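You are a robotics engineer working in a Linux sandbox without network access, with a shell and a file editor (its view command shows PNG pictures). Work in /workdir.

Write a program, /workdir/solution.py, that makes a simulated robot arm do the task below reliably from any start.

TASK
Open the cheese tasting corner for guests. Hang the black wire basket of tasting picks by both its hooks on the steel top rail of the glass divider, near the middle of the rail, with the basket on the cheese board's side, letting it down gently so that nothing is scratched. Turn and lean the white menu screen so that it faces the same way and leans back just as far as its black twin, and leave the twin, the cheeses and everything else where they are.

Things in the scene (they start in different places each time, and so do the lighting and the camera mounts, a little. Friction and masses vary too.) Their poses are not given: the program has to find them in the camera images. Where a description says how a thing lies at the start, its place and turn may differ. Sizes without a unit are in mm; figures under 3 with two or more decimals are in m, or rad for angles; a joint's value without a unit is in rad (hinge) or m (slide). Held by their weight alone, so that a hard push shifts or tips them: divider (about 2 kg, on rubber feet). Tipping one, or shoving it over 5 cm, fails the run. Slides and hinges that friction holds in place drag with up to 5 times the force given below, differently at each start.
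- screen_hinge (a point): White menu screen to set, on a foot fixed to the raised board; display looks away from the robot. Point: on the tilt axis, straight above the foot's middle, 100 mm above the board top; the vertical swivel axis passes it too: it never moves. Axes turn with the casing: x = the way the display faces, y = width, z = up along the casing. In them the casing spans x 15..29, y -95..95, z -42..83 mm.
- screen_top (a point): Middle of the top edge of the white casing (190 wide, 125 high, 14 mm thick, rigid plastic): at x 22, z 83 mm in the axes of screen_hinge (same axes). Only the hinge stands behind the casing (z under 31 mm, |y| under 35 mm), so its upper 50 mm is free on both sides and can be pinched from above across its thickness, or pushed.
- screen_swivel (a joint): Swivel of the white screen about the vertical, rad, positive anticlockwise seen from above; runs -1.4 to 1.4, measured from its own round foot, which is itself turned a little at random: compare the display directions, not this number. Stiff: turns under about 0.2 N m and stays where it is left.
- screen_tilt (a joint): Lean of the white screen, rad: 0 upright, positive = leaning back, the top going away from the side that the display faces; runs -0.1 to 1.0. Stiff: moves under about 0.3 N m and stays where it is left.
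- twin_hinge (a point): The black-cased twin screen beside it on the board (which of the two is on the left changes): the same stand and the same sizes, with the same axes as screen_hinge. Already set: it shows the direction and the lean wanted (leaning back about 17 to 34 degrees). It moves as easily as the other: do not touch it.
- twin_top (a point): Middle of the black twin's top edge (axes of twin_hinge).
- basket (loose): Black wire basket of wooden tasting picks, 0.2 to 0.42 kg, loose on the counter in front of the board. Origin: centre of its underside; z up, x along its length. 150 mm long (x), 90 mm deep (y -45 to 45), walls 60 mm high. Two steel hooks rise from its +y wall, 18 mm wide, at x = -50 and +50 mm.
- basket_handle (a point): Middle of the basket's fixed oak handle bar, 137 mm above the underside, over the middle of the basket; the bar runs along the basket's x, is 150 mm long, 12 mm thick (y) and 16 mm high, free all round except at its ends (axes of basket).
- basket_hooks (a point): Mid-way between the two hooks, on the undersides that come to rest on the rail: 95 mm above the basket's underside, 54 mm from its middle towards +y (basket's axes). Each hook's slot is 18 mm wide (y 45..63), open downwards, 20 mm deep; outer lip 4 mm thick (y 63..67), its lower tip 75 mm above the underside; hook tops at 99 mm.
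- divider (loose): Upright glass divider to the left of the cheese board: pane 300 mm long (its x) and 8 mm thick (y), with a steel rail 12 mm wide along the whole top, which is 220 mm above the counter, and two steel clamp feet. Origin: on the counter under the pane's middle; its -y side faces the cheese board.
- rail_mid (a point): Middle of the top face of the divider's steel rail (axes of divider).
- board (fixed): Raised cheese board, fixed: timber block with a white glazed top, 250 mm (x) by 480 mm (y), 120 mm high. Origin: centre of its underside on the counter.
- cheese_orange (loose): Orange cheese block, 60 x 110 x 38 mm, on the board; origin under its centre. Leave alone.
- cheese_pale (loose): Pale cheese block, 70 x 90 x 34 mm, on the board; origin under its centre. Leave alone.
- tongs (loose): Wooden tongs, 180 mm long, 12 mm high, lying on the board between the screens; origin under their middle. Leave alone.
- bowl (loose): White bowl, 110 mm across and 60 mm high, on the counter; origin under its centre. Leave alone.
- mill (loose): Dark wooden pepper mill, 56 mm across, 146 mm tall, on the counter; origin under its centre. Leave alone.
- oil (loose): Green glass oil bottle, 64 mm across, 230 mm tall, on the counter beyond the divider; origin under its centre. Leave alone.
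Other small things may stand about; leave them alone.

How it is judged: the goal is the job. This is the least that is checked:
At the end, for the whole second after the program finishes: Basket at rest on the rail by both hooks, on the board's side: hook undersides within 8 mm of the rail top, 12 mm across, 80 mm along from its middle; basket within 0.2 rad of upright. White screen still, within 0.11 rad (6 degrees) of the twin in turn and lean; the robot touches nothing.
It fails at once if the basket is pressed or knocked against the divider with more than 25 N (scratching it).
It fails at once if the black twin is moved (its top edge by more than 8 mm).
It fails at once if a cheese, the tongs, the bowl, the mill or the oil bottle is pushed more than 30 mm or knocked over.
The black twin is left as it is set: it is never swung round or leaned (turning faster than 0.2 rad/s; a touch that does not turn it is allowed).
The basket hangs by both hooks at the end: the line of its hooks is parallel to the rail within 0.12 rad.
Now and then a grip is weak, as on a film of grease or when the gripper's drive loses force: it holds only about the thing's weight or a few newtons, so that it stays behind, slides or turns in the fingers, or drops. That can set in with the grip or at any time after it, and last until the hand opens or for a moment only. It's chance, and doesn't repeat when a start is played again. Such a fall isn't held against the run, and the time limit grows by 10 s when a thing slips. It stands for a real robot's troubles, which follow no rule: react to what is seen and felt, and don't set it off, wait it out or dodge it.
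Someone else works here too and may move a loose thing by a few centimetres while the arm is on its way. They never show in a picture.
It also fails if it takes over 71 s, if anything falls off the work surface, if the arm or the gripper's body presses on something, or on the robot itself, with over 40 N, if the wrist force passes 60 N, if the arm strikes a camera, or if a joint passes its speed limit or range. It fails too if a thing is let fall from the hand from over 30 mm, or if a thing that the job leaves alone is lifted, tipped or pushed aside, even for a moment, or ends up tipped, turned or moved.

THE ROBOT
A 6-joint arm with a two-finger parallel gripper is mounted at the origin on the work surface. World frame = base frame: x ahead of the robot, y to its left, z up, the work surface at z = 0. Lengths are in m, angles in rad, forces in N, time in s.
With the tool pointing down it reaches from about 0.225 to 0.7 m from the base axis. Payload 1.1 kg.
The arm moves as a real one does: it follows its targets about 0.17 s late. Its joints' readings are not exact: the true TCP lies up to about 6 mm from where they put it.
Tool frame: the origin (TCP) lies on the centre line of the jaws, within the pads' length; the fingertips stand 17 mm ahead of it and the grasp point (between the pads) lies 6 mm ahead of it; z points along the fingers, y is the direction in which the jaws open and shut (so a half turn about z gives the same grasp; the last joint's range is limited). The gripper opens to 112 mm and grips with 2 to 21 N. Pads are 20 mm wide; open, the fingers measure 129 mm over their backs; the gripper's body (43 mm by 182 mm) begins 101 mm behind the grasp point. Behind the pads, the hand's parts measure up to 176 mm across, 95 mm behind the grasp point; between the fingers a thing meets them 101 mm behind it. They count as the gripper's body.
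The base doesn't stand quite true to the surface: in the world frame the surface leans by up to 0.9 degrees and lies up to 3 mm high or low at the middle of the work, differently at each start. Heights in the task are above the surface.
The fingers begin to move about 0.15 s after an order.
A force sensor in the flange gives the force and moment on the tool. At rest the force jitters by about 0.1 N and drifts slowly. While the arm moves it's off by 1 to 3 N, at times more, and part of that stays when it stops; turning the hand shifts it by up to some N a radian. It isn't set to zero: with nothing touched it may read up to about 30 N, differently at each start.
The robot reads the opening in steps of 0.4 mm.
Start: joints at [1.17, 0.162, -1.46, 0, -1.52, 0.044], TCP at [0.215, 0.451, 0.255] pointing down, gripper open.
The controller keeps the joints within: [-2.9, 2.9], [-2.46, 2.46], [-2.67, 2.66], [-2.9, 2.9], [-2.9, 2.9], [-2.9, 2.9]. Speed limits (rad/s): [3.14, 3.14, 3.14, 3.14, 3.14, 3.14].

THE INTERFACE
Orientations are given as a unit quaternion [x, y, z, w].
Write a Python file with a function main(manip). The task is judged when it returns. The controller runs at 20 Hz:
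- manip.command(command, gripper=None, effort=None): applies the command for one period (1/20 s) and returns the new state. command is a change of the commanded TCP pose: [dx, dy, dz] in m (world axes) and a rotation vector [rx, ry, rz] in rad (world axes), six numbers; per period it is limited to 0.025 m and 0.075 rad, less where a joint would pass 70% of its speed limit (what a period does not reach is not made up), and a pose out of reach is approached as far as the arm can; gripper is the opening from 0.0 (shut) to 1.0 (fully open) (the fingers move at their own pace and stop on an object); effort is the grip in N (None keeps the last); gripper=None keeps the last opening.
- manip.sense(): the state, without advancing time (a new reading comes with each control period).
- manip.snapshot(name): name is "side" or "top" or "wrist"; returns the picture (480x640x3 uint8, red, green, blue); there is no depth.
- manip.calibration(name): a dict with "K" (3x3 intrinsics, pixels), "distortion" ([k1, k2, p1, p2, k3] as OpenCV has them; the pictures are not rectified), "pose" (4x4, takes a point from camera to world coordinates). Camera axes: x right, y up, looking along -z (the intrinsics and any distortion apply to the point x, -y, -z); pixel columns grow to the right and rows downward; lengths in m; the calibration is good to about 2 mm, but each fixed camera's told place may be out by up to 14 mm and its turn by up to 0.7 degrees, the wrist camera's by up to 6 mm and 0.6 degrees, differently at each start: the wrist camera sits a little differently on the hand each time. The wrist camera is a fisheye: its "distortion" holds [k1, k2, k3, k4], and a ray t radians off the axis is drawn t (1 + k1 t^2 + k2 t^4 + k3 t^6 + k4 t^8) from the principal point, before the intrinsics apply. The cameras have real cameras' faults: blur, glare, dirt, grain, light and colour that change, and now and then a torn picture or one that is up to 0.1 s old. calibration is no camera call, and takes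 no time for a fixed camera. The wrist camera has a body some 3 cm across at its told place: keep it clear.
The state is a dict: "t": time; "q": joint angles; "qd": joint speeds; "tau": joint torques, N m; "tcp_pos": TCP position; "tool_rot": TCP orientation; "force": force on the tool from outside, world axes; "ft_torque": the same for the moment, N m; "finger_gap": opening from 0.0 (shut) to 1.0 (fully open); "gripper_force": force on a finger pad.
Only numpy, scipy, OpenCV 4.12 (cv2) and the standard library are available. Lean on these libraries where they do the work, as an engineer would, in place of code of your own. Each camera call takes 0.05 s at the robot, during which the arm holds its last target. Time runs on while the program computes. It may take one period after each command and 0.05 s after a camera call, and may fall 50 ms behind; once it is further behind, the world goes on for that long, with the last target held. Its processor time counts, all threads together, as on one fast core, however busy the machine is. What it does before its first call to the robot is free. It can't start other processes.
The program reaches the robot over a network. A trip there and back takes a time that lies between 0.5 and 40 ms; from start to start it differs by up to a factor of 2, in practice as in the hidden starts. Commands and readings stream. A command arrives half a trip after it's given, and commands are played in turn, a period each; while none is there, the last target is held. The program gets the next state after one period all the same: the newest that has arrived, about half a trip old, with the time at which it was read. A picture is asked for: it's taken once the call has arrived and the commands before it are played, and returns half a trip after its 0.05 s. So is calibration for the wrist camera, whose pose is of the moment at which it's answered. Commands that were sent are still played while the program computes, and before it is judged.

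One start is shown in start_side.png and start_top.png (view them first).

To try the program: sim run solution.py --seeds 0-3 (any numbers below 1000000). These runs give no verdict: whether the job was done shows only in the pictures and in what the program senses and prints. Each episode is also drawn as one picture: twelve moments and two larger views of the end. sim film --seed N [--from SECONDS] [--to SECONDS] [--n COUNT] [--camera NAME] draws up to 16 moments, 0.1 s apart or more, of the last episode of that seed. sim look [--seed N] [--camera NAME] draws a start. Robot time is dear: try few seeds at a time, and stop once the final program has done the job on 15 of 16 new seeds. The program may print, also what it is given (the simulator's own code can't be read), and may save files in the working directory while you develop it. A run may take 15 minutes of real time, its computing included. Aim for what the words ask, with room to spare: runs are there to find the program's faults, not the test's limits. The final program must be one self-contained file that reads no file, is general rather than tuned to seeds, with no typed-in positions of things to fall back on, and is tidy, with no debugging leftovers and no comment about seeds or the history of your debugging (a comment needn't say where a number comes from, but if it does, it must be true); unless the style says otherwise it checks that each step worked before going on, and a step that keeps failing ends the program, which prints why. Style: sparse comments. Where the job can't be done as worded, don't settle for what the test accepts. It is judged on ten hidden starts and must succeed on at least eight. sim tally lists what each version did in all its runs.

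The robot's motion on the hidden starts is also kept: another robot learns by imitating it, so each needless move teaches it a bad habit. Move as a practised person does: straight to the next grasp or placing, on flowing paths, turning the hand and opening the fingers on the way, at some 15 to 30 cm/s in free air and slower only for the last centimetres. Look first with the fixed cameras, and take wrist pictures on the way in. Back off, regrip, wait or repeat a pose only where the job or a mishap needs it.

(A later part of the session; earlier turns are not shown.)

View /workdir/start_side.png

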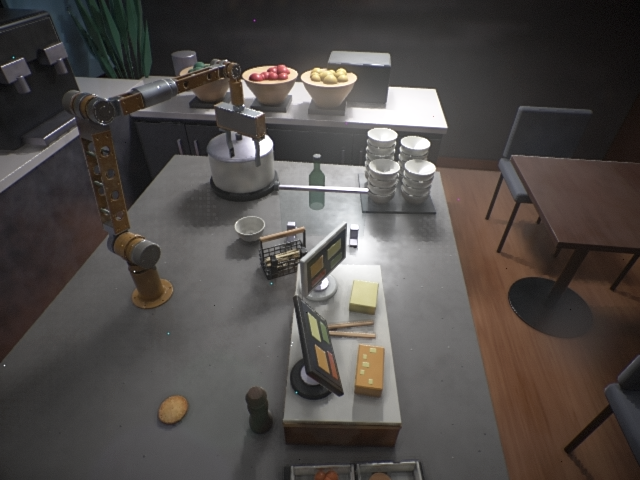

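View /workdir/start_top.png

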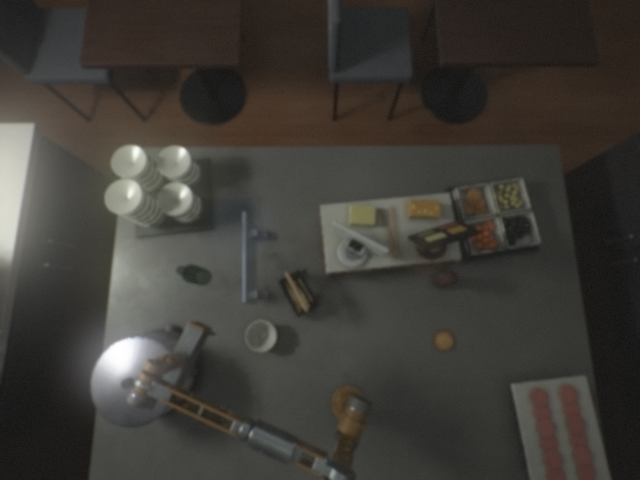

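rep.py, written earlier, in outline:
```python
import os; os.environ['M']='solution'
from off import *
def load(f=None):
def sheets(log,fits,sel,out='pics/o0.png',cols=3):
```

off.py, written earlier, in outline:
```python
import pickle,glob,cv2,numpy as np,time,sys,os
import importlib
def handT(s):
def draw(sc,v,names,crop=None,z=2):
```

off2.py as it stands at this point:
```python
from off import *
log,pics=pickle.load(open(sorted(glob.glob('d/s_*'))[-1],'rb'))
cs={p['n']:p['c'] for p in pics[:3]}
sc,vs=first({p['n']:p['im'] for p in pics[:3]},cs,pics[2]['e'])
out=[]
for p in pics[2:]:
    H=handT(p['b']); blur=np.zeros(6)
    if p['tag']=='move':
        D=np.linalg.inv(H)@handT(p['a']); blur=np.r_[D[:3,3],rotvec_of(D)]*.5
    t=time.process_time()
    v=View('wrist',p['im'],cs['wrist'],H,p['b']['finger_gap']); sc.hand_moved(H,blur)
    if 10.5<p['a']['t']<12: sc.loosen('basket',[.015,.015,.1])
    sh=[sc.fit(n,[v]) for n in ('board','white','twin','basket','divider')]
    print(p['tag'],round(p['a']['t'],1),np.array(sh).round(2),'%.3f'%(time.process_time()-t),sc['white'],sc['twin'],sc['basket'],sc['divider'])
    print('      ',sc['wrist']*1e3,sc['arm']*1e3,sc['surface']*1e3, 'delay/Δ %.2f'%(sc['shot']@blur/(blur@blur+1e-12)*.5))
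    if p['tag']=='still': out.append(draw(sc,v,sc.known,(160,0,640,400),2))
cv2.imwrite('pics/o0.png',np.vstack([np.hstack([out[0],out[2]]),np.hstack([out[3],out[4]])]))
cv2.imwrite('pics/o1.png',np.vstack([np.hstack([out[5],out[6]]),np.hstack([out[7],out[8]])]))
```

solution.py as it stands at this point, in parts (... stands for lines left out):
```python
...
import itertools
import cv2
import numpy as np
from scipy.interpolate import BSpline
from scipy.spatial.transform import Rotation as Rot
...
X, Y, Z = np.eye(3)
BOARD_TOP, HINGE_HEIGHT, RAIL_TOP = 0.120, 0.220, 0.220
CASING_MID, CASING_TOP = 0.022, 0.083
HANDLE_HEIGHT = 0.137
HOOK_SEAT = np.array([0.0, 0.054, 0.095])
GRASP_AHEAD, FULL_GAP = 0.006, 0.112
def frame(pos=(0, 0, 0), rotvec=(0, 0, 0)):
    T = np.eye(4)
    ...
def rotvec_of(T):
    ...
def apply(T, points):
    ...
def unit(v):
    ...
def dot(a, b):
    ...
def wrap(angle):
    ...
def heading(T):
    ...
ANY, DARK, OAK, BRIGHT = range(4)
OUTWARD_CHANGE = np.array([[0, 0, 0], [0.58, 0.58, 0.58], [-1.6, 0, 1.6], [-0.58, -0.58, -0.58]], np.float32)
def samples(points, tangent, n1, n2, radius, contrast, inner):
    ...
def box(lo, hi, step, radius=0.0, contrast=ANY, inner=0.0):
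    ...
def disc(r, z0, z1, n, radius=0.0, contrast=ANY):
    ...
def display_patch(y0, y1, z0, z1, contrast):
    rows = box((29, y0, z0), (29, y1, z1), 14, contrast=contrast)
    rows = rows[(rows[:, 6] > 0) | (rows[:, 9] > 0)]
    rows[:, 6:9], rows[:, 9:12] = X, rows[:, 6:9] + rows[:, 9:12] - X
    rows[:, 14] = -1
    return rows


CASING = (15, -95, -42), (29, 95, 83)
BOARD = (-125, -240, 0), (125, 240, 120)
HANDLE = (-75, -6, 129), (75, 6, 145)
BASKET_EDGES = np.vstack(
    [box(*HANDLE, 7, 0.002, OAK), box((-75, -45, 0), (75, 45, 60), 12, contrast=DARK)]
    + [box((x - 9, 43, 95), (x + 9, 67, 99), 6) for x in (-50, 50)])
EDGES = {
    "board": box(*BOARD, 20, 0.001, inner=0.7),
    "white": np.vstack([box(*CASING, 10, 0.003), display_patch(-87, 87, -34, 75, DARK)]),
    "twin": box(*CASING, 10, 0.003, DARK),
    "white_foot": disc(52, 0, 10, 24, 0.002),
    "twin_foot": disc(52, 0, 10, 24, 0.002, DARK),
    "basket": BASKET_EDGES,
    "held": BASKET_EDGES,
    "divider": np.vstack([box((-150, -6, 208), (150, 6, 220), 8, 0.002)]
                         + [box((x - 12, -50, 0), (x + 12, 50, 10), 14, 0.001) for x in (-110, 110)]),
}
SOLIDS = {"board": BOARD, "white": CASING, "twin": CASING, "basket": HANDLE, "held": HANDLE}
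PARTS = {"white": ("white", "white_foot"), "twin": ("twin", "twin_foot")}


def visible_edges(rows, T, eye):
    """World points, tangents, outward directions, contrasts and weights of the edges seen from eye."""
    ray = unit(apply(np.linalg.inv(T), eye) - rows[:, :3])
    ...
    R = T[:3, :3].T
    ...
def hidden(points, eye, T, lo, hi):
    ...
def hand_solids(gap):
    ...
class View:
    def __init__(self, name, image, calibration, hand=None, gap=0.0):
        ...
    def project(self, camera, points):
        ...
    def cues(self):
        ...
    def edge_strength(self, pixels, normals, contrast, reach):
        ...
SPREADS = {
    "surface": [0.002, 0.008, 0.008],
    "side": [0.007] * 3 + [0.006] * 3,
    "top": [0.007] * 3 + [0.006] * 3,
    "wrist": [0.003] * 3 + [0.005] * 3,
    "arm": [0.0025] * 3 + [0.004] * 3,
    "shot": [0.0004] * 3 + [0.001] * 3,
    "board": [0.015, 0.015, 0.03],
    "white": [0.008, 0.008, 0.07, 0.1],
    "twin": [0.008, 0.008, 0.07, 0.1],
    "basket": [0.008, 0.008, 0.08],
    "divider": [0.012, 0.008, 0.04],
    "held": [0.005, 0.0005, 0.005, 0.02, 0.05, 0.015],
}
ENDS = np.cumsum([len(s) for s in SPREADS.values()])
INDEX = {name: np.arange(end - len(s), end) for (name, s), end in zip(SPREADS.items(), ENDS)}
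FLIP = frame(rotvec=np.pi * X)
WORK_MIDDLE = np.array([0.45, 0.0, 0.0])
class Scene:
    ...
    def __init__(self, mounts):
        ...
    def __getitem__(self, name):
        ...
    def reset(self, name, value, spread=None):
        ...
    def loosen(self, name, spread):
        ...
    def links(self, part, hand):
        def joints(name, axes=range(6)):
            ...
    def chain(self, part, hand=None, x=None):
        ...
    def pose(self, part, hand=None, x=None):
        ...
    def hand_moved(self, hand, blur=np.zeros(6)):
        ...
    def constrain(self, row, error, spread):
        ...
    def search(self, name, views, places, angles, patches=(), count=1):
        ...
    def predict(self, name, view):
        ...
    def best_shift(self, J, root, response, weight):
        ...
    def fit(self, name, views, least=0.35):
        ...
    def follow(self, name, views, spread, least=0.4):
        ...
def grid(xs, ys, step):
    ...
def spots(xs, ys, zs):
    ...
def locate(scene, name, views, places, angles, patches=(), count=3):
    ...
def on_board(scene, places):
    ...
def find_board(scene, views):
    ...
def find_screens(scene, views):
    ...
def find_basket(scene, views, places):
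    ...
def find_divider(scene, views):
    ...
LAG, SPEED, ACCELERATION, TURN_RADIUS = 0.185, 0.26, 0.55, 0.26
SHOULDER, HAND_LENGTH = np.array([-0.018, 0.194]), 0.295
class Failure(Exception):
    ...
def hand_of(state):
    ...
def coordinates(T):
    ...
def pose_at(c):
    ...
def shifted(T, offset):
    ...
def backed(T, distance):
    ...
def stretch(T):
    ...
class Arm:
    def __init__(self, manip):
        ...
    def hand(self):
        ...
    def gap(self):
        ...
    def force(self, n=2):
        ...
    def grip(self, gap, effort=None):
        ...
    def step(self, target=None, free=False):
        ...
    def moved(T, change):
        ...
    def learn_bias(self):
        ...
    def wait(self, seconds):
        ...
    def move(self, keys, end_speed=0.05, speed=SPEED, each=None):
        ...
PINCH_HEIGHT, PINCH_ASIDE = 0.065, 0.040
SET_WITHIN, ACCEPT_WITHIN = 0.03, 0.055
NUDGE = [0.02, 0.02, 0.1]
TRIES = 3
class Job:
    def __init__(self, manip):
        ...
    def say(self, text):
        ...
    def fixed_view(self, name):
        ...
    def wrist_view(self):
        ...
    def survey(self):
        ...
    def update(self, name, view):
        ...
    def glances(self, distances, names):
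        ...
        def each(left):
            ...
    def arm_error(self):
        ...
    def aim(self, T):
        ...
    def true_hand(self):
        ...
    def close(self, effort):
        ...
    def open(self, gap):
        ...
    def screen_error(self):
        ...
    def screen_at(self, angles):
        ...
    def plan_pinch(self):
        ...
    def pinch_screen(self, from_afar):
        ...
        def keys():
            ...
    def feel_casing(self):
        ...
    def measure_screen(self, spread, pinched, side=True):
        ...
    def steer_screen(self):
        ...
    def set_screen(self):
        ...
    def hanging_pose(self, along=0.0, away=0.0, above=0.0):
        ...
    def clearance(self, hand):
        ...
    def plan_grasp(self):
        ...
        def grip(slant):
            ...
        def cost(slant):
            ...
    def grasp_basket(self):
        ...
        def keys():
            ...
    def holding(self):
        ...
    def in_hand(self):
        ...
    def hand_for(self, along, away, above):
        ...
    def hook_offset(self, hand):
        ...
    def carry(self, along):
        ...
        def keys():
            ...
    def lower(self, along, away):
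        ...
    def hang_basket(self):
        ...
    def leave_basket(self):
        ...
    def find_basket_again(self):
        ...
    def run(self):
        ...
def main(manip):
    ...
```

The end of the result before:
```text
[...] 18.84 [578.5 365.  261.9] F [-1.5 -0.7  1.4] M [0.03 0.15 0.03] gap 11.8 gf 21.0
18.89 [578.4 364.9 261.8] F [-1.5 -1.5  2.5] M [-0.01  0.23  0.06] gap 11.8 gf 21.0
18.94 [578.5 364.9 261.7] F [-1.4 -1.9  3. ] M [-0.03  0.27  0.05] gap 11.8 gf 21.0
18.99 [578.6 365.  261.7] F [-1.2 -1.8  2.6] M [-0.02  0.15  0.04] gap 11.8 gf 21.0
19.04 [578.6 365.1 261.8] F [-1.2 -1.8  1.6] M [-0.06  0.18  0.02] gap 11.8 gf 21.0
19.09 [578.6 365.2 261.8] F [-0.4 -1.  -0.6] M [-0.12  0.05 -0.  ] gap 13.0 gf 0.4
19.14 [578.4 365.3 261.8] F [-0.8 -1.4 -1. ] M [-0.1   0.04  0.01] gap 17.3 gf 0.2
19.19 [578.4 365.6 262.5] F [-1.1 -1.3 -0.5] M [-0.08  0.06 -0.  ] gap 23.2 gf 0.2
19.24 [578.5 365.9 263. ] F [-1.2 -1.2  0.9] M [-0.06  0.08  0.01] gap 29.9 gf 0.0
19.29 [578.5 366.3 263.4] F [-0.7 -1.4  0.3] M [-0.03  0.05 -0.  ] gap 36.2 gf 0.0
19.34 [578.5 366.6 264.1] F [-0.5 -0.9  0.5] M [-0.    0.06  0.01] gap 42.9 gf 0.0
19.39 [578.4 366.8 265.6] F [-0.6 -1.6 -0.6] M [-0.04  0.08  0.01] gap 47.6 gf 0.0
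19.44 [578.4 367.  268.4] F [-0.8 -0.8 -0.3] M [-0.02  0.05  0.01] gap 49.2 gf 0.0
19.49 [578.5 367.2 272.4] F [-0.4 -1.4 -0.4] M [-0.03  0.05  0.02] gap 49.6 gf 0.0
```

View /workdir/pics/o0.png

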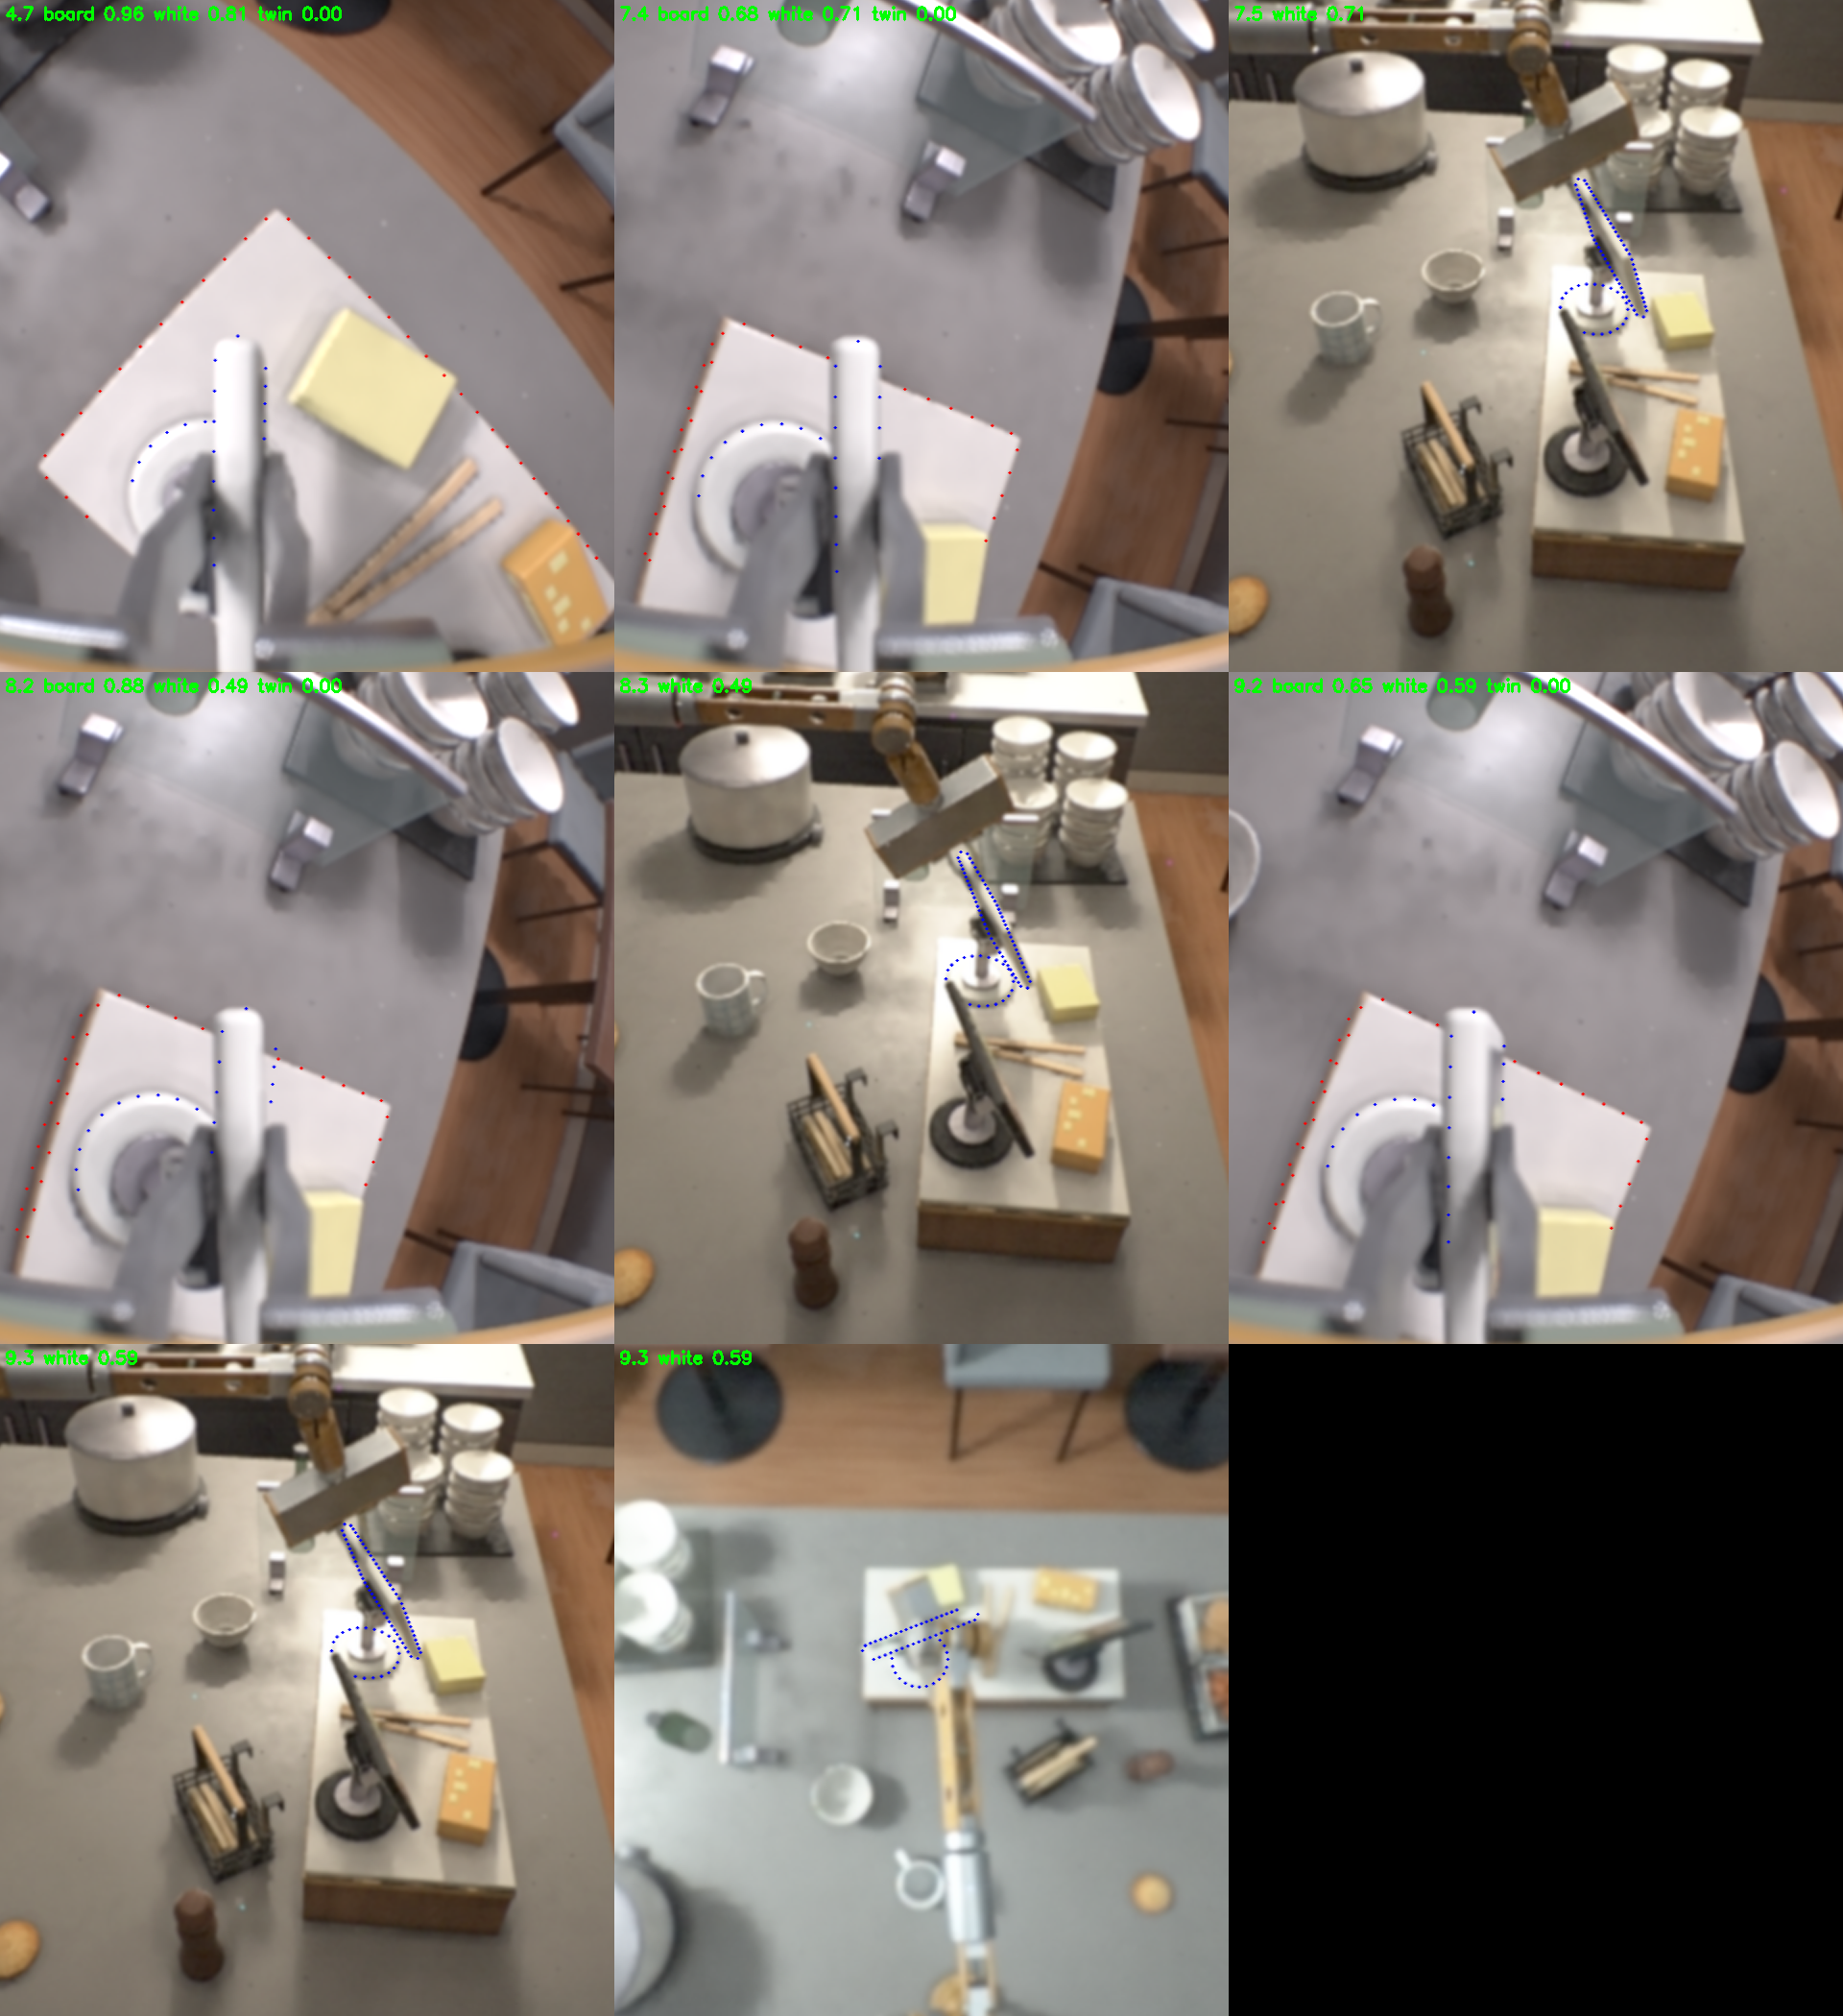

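```bash
cd /workdir; cat > rect.py <<'E'
from rep import *
exec(open('off2.py').read().split('out=[]')[0].replace('from off import *','').replace("sc,vs=first","DBG=[]\nimport off; off.DBG=DBG\nsc,vs=first"))
def rect(sc,v,T,fn,ur,vr,z=4):
    u,w=np.meshgrid(np.arange(*ur,1/z),np.arange(vr[1],vr[0],-1/z))
    P=apply(T,np.stack(fn(u,w),-1)/1e3); px=v.project(sc.pose(v.name,v.hand),P).astype(np.float32)
    im=cv2.remap(v.image,px,None,cv2.INTER_CUBIC)[...,::-1]; im=(255*np.clip(im/np.percentile(im,99.5),0,1)**.7).astype(np.uint8).copy()
    for a in range(-200,200,20):
        cv2.line(im,(int((a-ur[0])*z),0),(int((a-ur[0])*z),999),(0,255,255) if a else (0,0,255),1); cv2.line(im,(0,int((vr[1]-a)*z)),(999,int((vr[1]-a)*z)),(0,255,255) if a else (0,0,255),1)
    return im
out=[]
for p in pics[2:]:
    if p['tag']!='still': continue
    H=handT(p['b']); v=View('wrist',p['im'],cs['wrist'],H,p['b']['finger_gap']*.112); sc.hand_moved(H)
    [sc.fit(n,[v]) for n in ('board','white','twin','divider')]
    t=round(p['a']['t'],1); R=(-110,110),(-60,100)
    if t==6.0: out.append(rect(sc,v,sc.pose('twin'),lambda u,w:(0*u+29,u,w),*R))
    if t==6.0: out.append(rect(sc,v,sc.pose('white_foot'),lambda u,w:(u,w-20,0*u+10),*R))
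    if t==13.9: out.append(rect(sc,v,sc.pose('white'),lambda u,w:(0*u+15,u,w),*R))
    if t==11.8: out.append(rect(sc,v,sc.pose('twin_foot'),lambda u,w:(u,w-20,0*u+10),*R))
    if t==17.0: out.append(rect(sc,v,sc.pose('divider'),lambda u,w:(u-80,w-20,0*u+10),*R))
out.append(rect(sc,vs[0],sc.pose('white'),lambda u,w:(0*u+29,u,w),*R))
cv2.imwrite('pics/o0.png',np.vstack([np.hstack(out[i:i+2]) for i in (0,2,4)]))
E
python3 rect.py
```

View /workdir/pics/o0.png

```text
[0.875 1.285 1.242 1.173]
```

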